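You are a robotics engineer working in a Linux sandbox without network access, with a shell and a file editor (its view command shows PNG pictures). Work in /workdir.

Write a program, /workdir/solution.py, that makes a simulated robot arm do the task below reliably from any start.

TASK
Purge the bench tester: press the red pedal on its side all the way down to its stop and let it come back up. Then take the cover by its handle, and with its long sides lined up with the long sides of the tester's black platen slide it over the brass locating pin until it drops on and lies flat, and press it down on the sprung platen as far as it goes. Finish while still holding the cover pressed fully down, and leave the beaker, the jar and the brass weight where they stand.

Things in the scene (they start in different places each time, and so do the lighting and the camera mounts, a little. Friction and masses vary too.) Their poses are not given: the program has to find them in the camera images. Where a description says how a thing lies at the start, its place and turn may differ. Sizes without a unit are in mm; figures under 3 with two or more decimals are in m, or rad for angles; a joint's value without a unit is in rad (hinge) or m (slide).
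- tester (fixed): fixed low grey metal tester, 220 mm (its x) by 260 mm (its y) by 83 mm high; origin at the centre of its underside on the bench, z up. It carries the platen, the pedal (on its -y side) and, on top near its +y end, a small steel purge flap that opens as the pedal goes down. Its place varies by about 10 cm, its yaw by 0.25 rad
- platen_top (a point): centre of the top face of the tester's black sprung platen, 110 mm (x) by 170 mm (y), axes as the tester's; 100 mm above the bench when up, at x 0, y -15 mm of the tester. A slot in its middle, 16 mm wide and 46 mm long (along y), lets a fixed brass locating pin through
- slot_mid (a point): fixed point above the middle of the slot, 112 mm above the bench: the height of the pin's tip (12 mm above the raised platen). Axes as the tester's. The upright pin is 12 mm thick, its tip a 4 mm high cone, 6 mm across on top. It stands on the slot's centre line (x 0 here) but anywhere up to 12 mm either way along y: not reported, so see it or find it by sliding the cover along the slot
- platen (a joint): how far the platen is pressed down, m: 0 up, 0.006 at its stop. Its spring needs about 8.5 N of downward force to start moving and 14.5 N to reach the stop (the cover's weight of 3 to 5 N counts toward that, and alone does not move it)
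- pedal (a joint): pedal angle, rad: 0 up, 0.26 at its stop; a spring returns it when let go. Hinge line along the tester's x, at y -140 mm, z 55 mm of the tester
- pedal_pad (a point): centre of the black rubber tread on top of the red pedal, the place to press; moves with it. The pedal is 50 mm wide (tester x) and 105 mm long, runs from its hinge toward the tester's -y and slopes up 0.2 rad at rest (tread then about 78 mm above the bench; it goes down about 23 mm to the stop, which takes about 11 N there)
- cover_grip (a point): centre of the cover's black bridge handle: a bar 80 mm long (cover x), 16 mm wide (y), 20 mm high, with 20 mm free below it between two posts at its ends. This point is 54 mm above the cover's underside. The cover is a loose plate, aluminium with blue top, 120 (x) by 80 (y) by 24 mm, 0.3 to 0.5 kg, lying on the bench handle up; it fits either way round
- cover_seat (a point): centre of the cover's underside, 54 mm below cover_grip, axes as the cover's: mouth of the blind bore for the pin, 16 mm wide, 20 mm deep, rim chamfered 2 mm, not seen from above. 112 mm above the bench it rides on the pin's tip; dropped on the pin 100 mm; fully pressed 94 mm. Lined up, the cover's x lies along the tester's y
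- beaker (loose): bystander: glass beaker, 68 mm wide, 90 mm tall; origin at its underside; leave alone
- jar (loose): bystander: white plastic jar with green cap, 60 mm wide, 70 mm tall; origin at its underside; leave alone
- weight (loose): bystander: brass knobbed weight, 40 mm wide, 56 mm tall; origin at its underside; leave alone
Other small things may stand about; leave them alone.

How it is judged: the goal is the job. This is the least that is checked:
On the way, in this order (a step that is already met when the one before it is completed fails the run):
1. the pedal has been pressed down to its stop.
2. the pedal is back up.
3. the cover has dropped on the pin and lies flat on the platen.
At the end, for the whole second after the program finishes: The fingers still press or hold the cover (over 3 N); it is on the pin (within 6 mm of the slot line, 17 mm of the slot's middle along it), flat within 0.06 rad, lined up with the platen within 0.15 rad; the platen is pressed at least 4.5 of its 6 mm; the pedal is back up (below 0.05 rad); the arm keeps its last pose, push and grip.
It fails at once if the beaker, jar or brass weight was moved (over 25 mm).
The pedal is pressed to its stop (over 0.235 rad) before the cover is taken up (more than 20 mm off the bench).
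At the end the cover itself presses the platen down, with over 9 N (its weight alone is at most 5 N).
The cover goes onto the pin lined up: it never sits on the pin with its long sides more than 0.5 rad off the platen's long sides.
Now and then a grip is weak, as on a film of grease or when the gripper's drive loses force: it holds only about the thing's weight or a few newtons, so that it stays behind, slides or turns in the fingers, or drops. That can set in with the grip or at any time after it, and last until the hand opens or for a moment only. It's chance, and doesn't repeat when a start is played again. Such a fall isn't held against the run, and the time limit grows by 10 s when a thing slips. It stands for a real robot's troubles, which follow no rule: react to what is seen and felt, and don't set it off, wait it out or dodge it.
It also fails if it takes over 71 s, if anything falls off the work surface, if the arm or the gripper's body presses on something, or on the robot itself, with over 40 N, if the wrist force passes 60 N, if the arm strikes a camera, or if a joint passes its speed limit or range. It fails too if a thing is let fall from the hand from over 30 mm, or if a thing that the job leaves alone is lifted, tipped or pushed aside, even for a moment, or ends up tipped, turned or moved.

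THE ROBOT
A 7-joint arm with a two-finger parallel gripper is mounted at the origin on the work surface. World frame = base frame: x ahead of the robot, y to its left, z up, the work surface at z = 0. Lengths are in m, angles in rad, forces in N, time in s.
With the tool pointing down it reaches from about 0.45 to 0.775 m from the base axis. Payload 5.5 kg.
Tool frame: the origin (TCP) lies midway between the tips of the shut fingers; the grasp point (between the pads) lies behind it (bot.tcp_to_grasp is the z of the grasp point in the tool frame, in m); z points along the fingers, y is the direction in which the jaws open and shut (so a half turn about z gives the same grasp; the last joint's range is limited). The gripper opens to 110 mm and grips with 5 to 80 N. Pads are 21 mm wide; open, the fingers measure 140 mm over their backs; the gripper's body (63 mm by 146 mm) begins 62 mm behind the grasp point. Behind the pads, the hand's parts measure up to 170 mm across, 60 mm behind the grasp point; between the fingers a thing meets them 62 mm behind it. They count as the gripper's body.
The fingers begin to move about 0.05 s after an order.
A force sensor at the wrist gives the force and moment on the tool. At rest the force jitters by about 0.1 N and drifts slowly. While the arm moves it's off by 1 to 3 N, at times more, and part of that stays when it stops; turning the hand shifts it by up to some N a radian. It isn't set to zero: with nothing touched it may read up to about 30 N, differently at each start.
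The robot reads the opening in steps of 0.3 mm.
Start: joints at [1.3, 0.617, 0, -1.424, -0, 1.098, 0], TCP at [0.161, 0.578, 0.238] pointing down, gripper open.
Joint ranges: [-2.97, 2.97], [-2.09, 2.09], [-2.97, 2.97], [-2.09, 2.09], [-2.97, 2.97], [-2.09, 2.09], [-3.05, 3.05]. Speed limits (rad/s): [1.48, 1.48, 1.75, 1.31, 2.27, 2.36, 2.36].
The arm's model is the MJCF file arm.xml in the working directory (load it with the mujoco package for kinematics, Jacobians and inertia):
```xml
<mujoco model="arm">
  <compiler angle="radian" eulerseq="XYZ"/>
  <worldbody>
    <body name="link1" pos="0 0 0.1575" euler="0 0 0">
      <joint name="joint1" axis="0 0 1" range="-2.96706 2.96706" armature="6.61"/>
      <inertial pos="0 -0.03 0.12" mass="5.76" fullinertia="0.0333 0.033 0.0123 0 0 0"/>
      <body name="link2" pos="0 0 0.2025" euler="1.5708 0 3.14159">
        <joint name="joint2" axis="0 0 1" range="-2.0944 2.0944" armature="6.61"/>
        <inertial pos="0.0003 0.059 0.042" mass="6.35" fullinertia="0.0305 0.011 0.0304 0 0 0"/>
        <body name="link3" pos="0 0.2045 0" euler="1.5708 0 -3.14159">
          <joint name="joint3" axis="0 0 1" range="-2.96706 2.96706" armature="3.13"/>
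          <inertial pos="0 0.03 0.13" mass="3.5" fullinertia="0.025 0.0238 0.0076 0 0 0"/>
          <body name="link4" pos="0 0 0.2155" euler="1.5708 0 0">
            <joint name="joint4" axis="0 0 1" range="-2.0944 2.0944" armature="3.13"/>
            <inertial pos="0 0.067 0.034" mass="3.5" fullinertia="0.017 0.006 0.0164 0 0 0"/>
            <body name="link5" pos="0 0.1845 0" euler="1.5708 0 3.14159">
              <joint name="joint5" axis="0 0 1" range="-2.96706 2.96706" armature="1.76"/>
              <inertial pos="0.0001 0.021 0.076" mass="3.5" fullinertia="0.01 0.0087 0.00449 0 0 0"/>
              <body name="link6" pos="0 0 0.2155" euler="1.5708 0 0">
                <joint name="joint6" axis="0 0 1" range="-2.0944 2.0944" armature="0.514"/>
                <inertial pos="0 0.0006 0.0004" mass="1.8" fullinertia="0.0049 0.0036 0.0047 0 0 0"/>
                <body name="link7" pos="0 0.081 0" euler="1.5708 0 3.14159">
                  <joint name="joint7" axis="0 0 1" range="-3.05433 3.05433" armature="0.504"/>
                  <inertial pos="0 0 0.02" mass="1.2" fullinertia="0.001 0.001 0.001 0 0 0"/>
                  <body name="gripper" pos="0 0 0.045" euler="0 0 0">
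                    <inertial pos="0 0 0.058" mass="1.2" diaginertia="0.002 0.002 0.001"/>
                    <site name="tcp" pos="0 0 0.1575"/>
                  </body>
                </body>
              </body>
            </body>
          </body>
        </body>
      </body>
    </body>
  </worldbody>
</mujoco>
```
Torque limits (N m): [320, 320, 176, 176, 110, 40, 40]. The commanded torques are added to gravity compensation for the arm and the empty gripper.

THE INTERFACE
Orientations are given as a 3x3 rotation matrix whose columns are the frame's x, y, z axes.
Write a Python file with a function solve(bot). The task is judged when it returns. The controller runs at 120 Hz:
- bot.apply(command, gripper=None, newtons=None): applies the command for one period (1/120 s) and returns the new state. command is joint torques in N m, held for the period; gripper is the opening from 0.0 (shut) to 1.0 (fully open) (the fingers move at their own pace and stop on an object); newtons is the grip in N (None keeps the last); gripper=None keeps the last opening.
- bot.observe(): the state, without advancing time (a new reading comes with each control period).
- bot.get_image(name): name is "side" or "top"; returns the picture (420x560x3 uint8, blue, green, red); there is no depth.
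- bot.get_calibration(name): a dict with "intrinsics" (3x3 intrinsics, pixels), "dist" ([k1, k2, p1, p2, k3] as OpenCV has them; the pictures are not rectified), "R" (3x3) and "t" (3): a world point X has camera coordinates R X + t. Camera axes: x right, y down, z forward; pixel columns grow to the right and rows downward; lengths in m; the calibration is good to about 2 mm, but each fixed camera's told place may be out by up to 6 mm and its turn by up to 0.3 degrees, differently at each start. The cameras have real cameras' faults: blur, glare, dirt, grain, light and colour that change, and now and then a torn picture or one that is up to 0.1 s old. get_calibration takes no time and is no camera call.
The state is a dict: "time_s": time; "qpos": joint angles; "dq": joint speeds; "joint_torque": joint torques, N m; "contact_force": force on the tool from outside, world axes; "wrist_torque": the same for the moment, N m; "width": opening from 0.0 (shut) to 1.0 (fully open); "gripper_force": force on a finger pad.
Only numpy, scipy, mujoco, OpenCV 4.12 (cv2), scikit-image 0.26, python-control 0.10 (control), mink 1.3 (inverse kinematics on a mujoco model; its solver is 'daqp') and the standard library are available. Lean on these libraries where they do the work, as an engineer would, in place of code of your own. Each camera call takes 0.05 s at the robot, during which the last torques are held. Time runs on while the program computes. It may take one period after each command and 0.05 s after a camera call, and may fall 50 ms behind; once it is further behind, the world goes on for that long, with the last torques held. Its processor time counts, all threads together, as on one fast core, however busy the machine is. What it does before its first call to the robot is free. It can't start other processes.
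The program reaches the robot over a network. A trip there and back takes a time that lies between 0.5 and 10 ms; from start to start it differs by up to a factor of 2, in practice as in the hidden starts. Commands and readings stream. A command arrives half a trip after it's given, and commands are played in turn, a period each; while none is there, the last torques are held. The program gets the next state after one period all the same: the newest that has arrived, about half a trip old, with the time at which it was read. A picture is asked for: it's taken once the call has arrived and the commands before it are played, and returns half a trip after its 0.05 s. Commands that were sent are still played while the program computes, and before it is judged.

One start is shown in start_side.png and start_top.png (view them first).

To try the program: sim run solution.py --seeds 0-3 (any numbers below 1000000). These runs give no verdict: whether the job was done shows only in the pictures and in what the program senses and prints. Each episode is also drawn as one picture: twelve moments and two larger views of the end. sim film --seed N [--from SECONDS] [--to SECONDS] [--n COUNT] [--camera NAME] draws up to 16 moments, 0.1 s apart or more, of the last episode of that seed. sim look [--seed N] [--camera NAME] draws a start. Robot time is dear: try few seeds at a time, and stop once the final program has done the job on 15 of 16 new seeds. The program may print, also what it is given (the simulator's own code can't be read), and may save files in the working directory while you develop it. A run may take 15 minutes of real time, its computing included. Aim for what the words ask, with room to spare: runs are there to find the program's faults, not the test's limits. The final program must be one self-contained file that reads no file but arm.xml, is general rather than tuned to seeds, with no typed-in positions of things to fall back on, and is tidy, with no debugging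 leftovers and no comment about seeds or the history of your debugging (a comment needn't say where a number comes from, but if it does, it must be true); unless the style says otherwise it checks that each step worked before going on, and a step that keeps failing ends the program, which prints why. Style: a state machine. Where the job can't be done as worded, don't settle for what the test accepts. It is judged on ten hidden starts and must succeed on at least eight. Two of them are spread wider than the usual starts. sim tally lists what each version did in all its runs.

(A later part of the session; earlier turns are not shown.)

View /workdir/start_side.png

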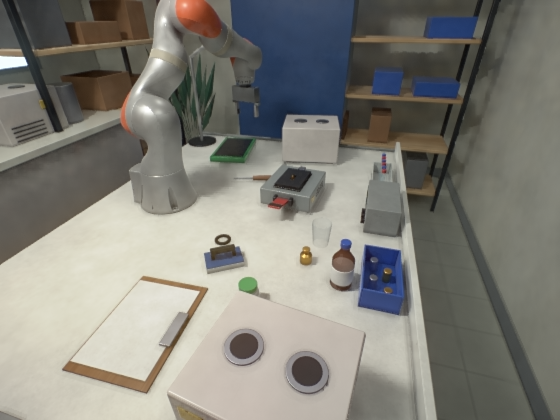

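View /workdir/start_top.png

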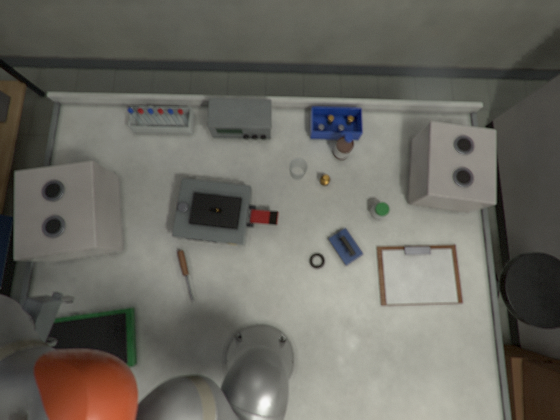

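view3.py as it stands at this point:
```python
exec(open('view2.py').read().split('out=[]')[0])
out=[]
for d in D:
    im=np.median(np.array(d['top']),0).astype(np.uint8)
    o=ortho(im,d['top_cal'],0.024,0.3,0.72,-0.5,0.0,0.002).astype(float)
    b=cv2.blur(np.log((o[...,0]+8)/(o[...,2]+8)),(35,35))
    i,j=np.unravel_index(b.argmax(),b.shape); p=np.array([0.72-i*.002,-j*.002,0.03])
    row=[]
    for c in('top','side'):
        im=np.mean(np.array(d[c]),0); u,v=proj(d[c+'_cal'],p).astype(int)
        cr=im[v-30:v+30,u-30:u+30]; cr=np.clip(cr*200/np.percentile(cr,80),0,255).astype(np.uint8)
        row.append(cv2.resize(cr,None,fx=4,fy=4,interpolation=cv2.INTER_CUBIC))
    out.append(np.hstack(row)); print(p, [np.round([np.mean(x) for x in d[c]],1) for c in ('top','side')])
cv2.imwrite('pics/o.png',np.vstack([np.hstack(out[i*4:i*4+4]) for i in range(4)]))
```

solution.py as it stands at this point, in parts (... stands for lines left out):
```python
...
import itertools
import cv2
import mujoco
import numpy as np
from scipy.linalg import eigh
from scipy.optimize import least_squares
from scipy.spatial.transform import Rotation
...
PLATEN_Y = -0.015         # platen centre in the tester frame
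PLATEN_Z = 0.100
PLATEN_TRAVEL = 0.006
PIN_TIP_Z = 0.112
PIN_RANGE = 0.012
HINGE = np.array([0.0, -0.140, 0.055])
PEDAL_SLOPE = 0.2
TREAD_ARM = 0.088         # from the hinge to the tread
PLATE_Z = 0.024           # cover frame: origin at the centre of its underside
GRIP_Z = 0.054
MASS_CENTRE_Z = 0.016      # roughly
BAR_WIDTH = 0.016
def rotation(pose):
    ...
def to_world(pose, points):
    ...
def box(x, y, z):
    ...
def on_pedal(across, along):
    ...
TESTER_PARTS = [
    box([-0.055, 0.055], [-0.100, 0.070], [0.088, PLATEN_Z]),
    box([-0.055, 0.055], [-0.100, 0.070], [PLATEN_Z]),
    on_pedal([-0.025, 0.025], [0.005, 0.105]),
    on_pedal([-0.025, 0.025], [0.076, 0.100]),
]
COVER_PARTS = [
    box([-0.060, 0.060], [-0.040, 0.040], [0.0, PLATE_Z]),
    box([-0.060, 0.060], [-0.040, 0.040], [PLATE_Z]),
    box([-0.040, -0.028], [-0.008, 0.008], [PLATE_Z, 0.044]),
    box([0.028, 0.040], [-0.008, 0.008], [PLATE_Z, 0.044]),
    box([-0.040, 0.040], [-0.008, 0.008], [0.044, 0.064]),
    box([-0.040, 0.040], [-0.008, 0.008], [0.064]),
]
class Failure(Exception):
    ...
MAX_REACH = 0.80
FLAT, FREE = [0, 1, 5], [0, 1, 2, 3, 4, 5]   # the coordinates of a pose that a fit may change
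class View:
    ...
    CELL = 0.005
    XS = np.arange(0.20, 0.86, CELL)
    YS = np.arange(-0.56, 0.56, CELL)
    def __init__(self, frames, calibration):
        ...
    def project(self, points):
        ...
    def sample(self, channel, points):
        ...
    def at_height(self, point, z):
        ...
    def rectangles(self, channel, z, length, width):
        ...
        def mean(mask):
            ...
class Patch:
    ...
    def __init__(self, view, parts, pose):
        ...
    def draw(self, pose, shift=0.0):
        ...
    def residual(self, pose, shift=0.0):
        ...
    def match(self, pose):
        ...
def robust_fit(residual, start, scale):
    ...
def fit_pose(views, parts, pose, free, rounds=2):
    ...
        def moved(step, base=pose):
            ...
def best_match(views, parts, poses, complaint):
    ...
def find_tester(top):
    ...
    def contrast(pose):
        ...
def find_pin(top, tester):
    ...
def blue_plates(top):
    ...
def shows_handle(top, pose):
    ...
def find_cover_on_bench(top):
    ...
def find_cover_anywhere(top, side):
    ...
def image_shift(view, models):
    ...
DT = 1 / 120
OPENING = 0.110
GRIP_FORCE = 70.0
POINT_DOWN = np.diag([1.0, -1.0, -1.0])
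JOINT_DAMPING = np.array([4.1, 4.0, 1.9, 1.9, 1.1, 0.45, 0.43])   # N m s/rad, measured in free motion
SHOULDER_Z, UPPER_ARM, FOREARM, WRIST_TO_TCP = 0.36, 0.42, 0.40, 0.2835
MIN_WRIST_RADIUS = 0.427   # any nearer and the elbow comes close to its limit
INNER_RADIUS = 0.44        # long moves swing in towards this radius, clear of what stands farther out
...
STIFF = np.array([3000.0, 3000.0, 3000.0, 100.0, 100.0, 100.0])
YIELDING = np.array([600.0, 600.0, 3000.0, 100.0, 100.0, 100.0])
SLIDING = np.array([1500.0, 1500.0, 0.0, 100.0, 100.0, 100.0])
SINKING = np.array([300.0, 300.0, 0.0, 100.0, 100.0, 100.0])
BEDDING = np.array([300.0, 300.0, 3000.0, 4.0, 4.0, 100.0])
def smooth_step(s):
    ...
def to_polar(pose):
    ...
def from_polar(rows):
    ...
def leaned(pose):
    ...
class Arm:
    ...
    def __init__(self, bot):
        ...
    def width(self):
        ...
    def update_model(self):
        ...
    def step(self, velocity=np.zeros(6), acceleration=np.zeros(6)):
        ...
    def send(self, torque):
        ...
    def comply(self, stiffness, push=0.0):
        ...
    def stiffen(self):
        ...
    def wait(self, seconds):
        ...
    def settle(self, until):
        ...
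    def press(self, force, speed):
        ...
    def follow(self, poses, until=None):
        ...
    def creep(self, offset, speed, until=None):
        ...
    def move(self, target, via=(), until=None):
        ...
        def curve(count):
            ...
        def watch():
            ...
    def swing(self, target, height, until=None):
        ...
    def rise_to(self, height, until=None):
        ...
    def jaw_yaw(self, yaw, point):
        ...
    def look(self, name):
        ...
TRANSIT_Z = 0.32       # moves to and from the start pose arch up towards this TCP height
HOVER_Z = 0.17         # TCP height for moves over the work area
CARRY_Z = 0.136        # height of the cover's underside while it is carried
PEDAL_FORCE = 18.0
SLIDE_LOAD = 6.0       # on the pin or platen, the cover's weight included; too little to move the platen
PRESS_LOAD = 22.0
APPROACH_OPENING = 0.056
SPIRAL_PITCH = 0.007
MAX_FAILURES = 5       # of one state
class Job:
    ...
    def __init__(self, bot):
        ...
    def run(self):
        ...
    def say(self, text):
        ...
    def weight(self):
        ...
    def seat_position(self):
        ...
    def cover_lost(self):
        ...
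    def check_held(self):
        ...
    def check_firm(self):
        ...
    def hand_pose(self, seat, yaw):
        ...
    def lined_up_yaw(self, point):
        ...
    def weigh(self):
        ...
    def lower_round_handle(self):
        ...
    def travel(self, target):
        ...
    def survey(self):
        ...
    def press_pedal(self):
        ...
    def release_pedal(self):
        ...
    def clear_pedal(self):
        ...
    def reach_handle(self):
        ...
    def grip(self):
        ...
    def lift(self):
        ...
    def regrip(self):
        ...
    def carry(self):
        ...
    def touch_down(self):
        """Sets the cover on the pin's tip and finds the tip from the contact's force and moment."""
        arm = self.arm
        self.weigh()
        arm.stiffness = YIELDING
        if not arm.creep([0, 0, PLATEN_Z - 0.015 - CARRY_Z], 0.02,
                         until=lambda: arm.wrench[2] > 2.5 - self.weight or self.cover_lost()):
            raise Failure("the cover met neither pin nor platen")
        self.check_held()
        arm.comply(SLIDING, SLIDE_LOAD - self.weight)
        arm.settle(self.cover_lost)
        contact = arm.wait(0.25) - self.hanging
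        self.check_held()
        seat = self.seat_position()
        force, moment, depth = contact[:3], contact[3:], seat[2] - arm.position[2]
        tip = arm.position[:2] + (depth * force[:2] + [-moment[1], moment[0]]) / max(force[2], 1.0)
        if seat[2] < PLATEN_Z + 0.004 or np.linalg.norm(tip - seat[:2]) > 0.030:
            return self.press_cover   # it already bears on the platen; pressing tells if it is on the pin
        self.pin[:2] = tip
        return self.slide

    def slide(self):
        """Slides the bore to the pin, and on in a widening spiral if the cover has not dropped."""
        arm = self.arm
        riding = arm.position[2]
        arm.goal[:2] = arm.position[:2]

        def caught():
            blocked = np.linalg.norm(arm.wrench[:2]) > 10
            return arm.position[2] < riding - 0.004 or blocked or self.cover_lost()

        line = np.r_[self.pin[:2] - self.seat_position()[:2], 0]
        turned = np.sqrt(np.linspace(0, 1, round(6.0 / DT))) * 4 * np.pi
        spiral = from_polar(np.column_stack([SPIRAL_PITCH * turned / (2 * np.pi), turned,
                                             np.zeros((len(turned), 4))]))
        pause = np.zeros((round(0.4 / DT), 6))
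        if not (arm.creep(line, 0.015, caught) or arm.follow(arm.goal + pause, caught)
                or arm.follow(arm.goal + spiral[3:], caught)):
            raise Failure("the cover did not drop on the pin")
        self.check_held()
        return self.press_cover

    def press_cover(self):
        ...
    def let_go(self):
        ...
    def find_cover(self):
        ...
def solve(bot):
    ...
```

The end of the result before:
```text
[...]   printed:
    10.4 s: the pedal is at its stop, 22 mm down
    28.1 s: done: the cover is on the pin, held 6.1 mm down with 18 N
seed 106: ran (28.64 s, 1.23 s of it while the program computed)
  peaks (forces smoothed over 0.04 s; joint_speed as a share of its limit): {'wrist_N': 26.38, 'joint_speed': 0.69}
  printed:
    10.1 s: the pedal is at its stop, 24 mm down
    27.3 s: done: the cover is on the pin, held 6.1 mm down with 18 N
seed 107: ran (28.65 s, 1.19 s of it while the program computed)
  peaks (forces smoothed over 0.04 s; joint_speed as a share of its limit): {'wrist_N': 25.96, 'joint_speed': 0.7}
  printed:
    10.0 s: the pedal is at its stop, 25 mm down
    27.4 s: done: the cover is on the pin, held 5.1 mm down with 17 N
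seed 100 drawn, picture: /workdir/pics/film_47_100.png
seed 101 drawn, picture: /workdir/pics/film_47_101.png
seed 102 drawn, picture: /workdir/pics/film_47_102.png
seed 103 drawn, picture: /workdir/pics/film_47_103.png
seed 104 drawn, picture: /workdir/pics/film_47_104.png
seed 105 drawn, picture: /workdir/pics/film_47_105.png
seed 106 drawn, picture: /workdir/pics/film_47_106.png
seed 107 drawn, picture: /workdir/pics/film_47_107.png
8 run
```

```bash
cd /workdir; sim run solution.py --seeds 108-115
```

View /workdir/pics/film_47_100.png

View /workdir/pics/film_47_107.png

```text
seed 108: ran (30.42 s, 1.21 s of it while the program computed)
  peaks (forces smoothed over 0.04 s; joint_speed as a share of its limit): {'wrist_N': 26.25, 'joint_speed': 0.7}
  printed:
    9.8 s: the pedal is at its stop, 24 mm down
    29.1 s: done: the cover is on the pin, held 6.1 mm down with 18 N
seed 109: ran (31.4 s, 0.82 s of it while the program computed)
  peaks (forces smoothed over 0.04 s; joint_speed as a share of its limit): {'wrist_N': 25.53, 'joint_speed': 0.69}
  printed:
    9.0 s: the pedal is at its stop, 25 mm down
    30.1 s: done: the cover is on the pin, held 6.1 mm down with 17 N
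seed 110: ran (28.8 s, 1.51 s of it while the program computed)
  peaks (forces smoothed over 0.04 s; joint_speed as a share of its limit): {'wrist_N': 26.17, 'joint_speed': 0.69}
  printed:
    10.4 s: the pedal is at its stop, 23 mm down
    27.5 s: done: the cover is on the pin, held 6.1 mm down with 17 N
seed 111: ran (28.22 s, 0.77 s of it while the program computed)
  peaks (forces smoothed over 0.04 s; joint_speed as a share of its limit): {'wrist_N': 27.07, 'joint_speed': 0.69}
  printed:
    9.6 s: the pedal is at its stop, 25 mm down
    26.9 s: done: the cover is on the pin, held 6.0 mm down with 18 N
seed 112: ran (31.4 s, 1.23 s of it while the program computed)
  peaks (forces smoothed over 0.04 s; joint_speed as a share of its limit): {'wrist_N': 26.28, 'joint_speed': 0.66}
  printed:
    9.6 s: the pedal is at its stop, 22 mm down
    30.1 s: done: the cover is on the pin, held 6.1 mm down with 18 N
seed 113: ran (29.22 s, 1.2 s of it while the program computed)
  peaks (forces smoothed over 0.04 s; joint_speed as a share of its limit): {'wrist_N': 26.47, 'joint_speed': 0.73}
  printed:
    10.2 s: the pedal is at its stop, 23 mm down
    27.9 s: done: the cover is on the pin, held 6.1 mm down with 18 N
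seed 114: ran (28.12 s, 1.33 s of it while the program computed)
  peaks (forces smoothed over 0.04 s; joint_speed as a share of its limit): {'wrist_N': 27.2, 'joint_speed': 0.69}
  printed:
    10.2 s: the pedal is at its stop, 25 mm down
    26.8 s: done: the cover is on the pin, held 6.0 mm down with 19 N
seed 115: ran (27.21 s, 1.3 s of it while the program computed)
  peaks (forces smoothed over 0.04 s; joint_speed as a share of its limit): {'wrist_N': 26.88, 'joint_speed': 0.69}
  printed:
    9.2 s: the pedal is at its stop, 23 mm down
    25.9 s: done: the cover is on the pin, held 6.0 mm down with 18 N
seed 108 drawn, picture: /workdir/pics/film_55_108.png
seed 109 drawn, picture: /workdir/pics/film_55_109.png
seed 110 drawn, picture: /workdir/pics/film_55_110.png
seed 111 drawn, picture: /workdir/pics/film_55_111.png
seed 112 drawn, picture: /workdir/pics/film_55_112.png
seed 113 drawn, picture: /workdir/pics/film_55_113.png
seed 114 drawn, picture: /workdir/pics/film_55_114.png
seed 115 drawn, picture: /workdir/pics/film_55_115.png
8 run
```

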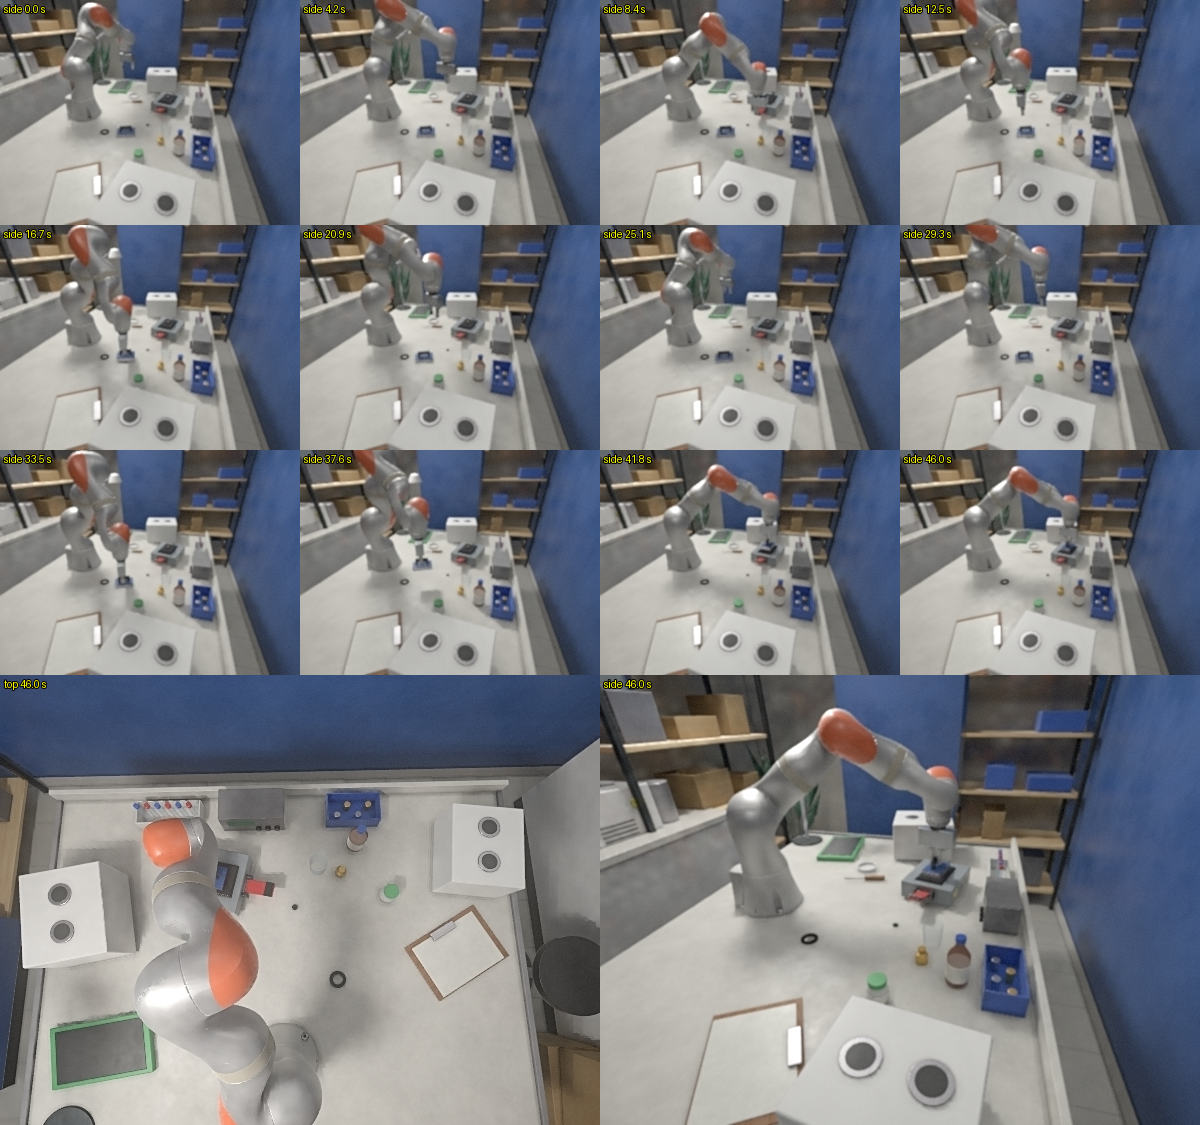

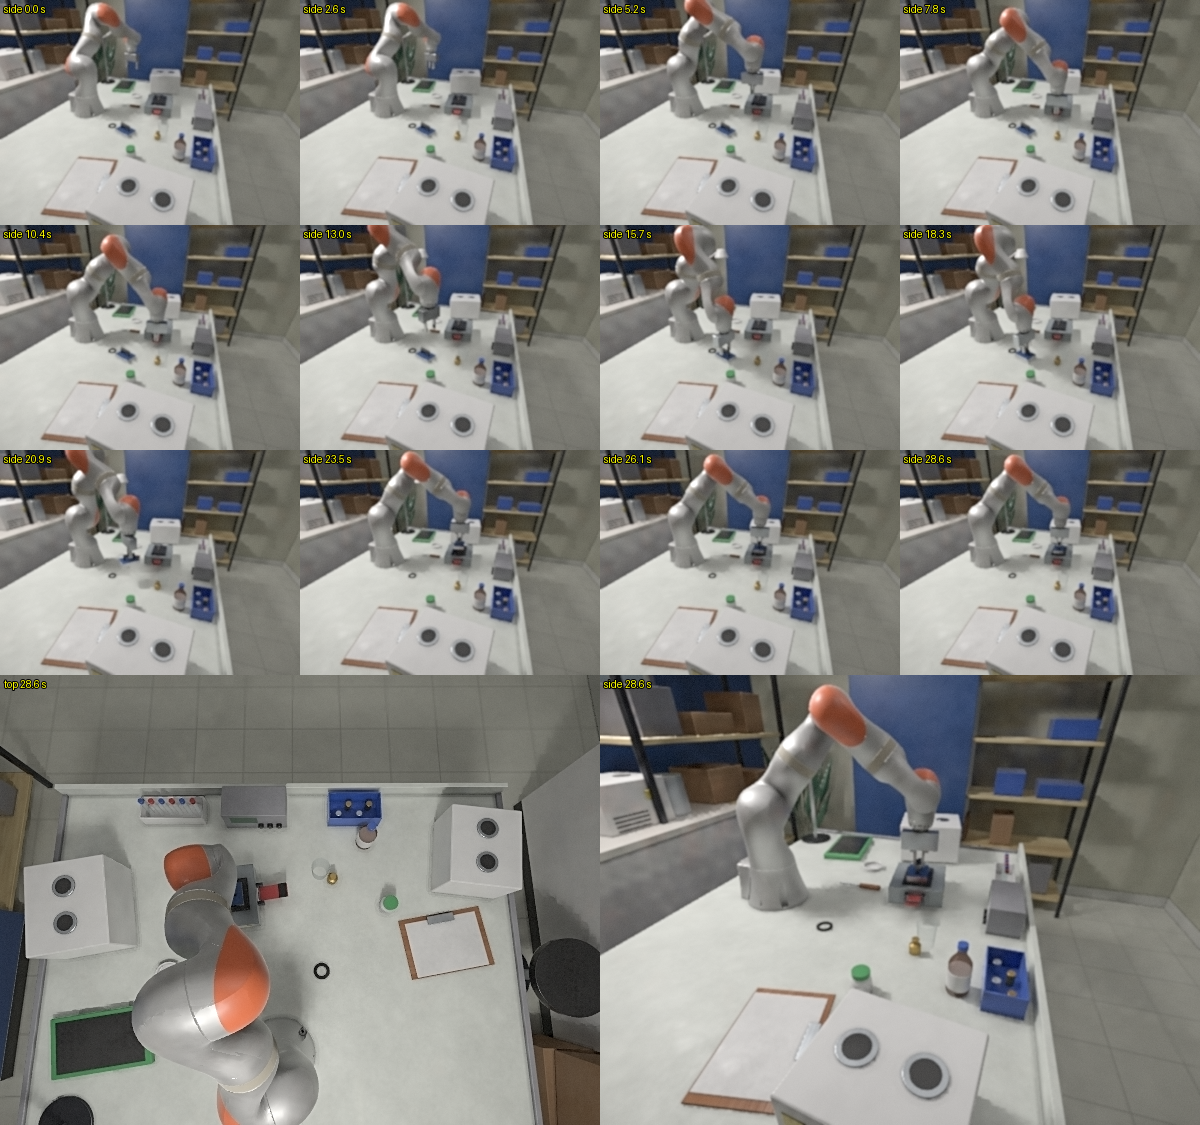

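```bash
cd /workdir; python - <<'E'
import cv2,glob,numpy as np
o=[]
for s in range(100,116):
    im=cv2.imread(glob.glob(f'pics/film_*_{s}.png')[0]); c=cv2.resize(im[790:990,840:1020],None,fx=2.2,fy=2.2,interpolation=cv2.INTER_CUBIC); cv2.putText(c,str(s),(5,25),0,.8,(0,0,255),2); o.append(c)
cv2.imwrite('pics/o.png',np.vstack([np.hstack(o[i*4:i*4+4]) for i in range(4)]))
E
sim run dev.py --seeds 107 | tee out.txt; python - <<'E'
import pickle,re
k=re.search(r'log (\d+)',open('/workdir/out.txt').read())[1]
L=[l for l in pickle.load(open(f'/workdir/logs/{k}.pkl','rb'))['log'] if l['name']=='press_cover']
print([round(float(l['pos'][2])*1e3-41.5,1) for l in L[::9]])
E
sim tally
```

View /workdir/pics/o.png

```text
seed 107: ran (29.23 s, 1.37 s of it while the program computed)
  peaks (forces smoothed over 0.04 s; joint_speed as a share of its limit): {'wrist_N': 25.85, 'joint_speed': 0.7}
  printed:
    tester [0.543 0.21  0.128] cover [ 0.406 -0.192  2.747] shift [-0.2  0.8]
    10.0 s: the pedal is at its stop, 25 mm down
    pedal up 80.5 stop 55.5
    hand-seen [ 1.2  2.7 -0. ]
    19.0 weight 4.27 seat [  4.5   0.  -41.5] pitch -0.00 width 15.6
    25.1 touch z 111.8 felt pin-seen [-0.3  9.5]
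    27.8 s: done: the cover is on the pin, held 6.1 mm down with 18 N
    27.8 final seat z 94.0 seat-seen [-1.2  7. ] seat-felt [-0.9 -2.5] tilt [-0.001 -0.   ] gf 70.0
    log 07290465
seed 107 drawn, picture: /workdir/pics/film_56_107.png
1 run
[107.7, 105.7, 103.5, 101.4, 99.5, 98.9, 99.2, 99.9, 100.1, 99.9, 100.0, 100.0, 100.0, 99.8, 99.4, 98.9, 98.4, 97.9, 97.4, 96.9, 96.4, 95.9, 95.4, 94.9, 94.4, 94.0, 94.0, 94.0, 94.0, 94.0, 94.0, 94.0]
versions 1-5: 28 runs
version 6, inj_bench.py: 1 runs, on seeds 5; peak wrist force 26 N, highest fall 76 mm, largest shift of a thing to be left alone 0 mm
version 7, inj_edge.py: 1 runs, on seeds 6; peak wrist force 26 N, highest fall 17 mm, largest shift of a thing to be left alone 0 mm
version 8, inj_near.py: 1 runs, on seeds 7; peak wrist force 27 N, highest fall 12 mm, largest shift of a thing to be left alone 0 mm
version 9, inj_hover.py: 2 runs, on seeds 0; peak wrist force 24 N, highest fall 24 mm, largest shift of a thing to be left alone 0 mm
version 10, inj_wpress.py: 1 runs, on seeds 8; peak wrist force 25 N, highest fall 0 mm, largest shift of a thing to be left alone 0 mm
version 11, inj_wcarry.py: 1 runs, on seeds 9; peak wrist force 26 N, highest fall 0 mm, largest shift of a thing to be left alone 0 mm
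version 12, inj_spiral.py: 1 runs, on seeds 0; peak wrist force 26 N, highest fall 0 mm, largest shift of a thing to be left alone 0 mm
version 13, inj_spiral.py: 1 runs, on seeds 6; peak wrist force 26 N, highest fall 0 mm, largest shift of a thing to be left alone 0 mm
version 14, inj_edge.py: 1 runs, on seeds 7; peak wrist force 27 N, highest fall 25 mm, largest shift of a thing to be left alone 0 mm
version 15, inj_hover.py: 1 runs, on seeds 9; peak wrist force 26 N, highest fall 16 mm, largest shift of a thing to be left alone 0 mm
version 16, solution.py as it stands: 16 runs, on seeds 100-115; peak wrist force 27 N, highest fall 17 mm, largest shift of a thing to be left alone 0 mm
version 17, dev.py: 1 runs, on seeds 107; peak wrist force 26 N, highest fall 0 mm, largest shift of a thing to be left alone 0 mm
```

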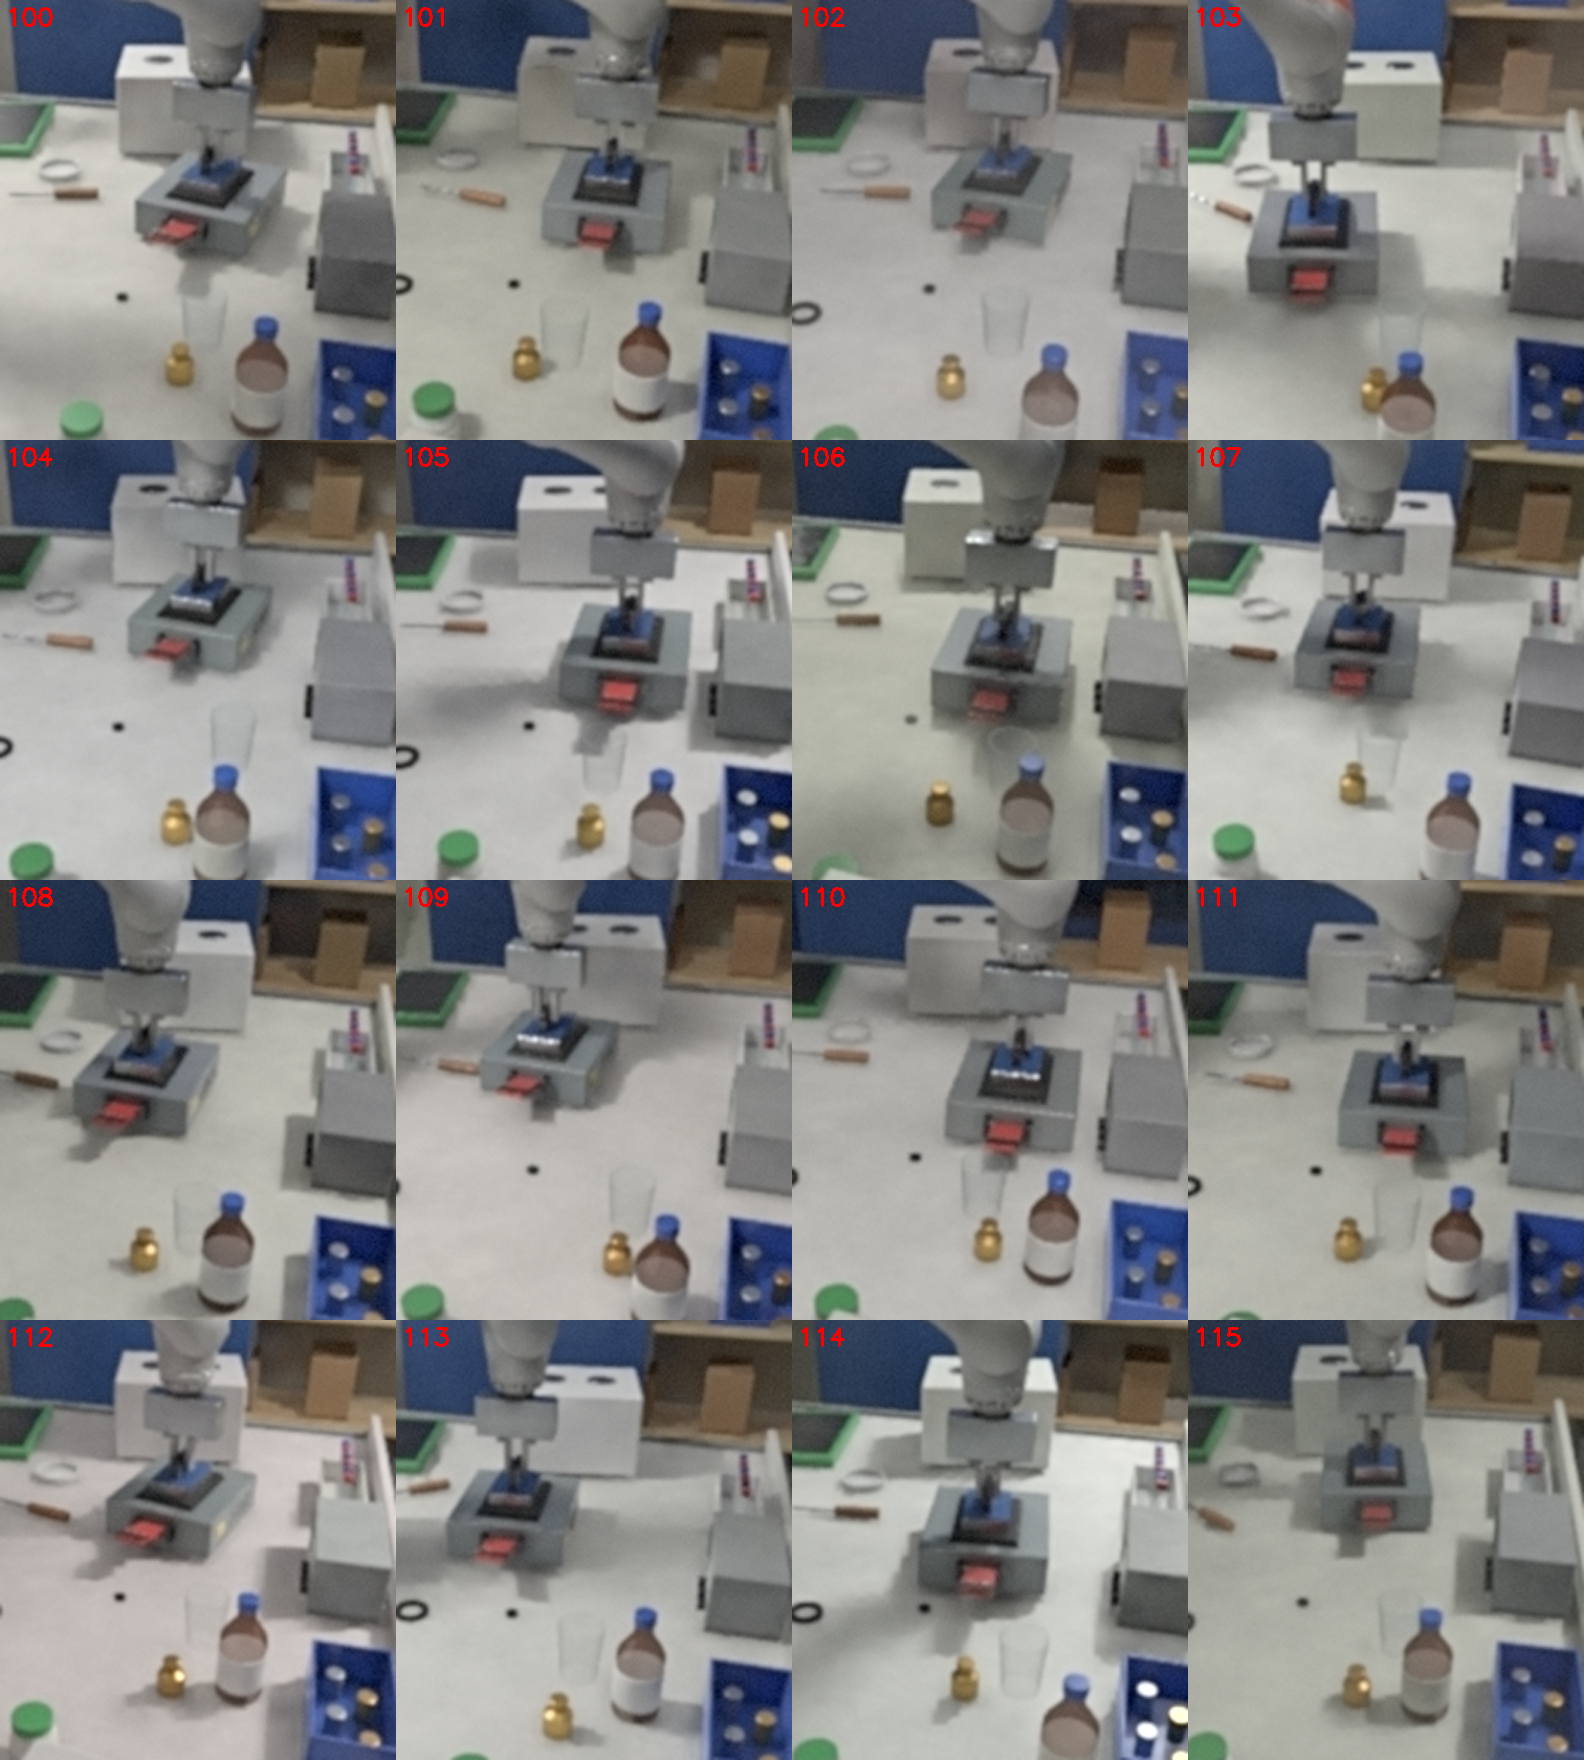

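```bash
cd /workdir; mkdir -p dev_files; for f in *.py *.sh *.pkl out.txt data logs; do [ "$f" != solution.py ] && mv "$f" dev_files/; done; rm -rf __pycache__; ls; grep -n -i "seed\|open(\|debug" solution.py; sim tally | grep "as it stands"
```

```text
arm.xml
dev_files
pics
solution.py
start_side.png
start_top.png
version 16, solution.py as it stands: 16 runs, on seeds 100-115; peak wrist force 27 N, highest fall 17 mm, largest shift of a thing to be left alone 0 mm
```

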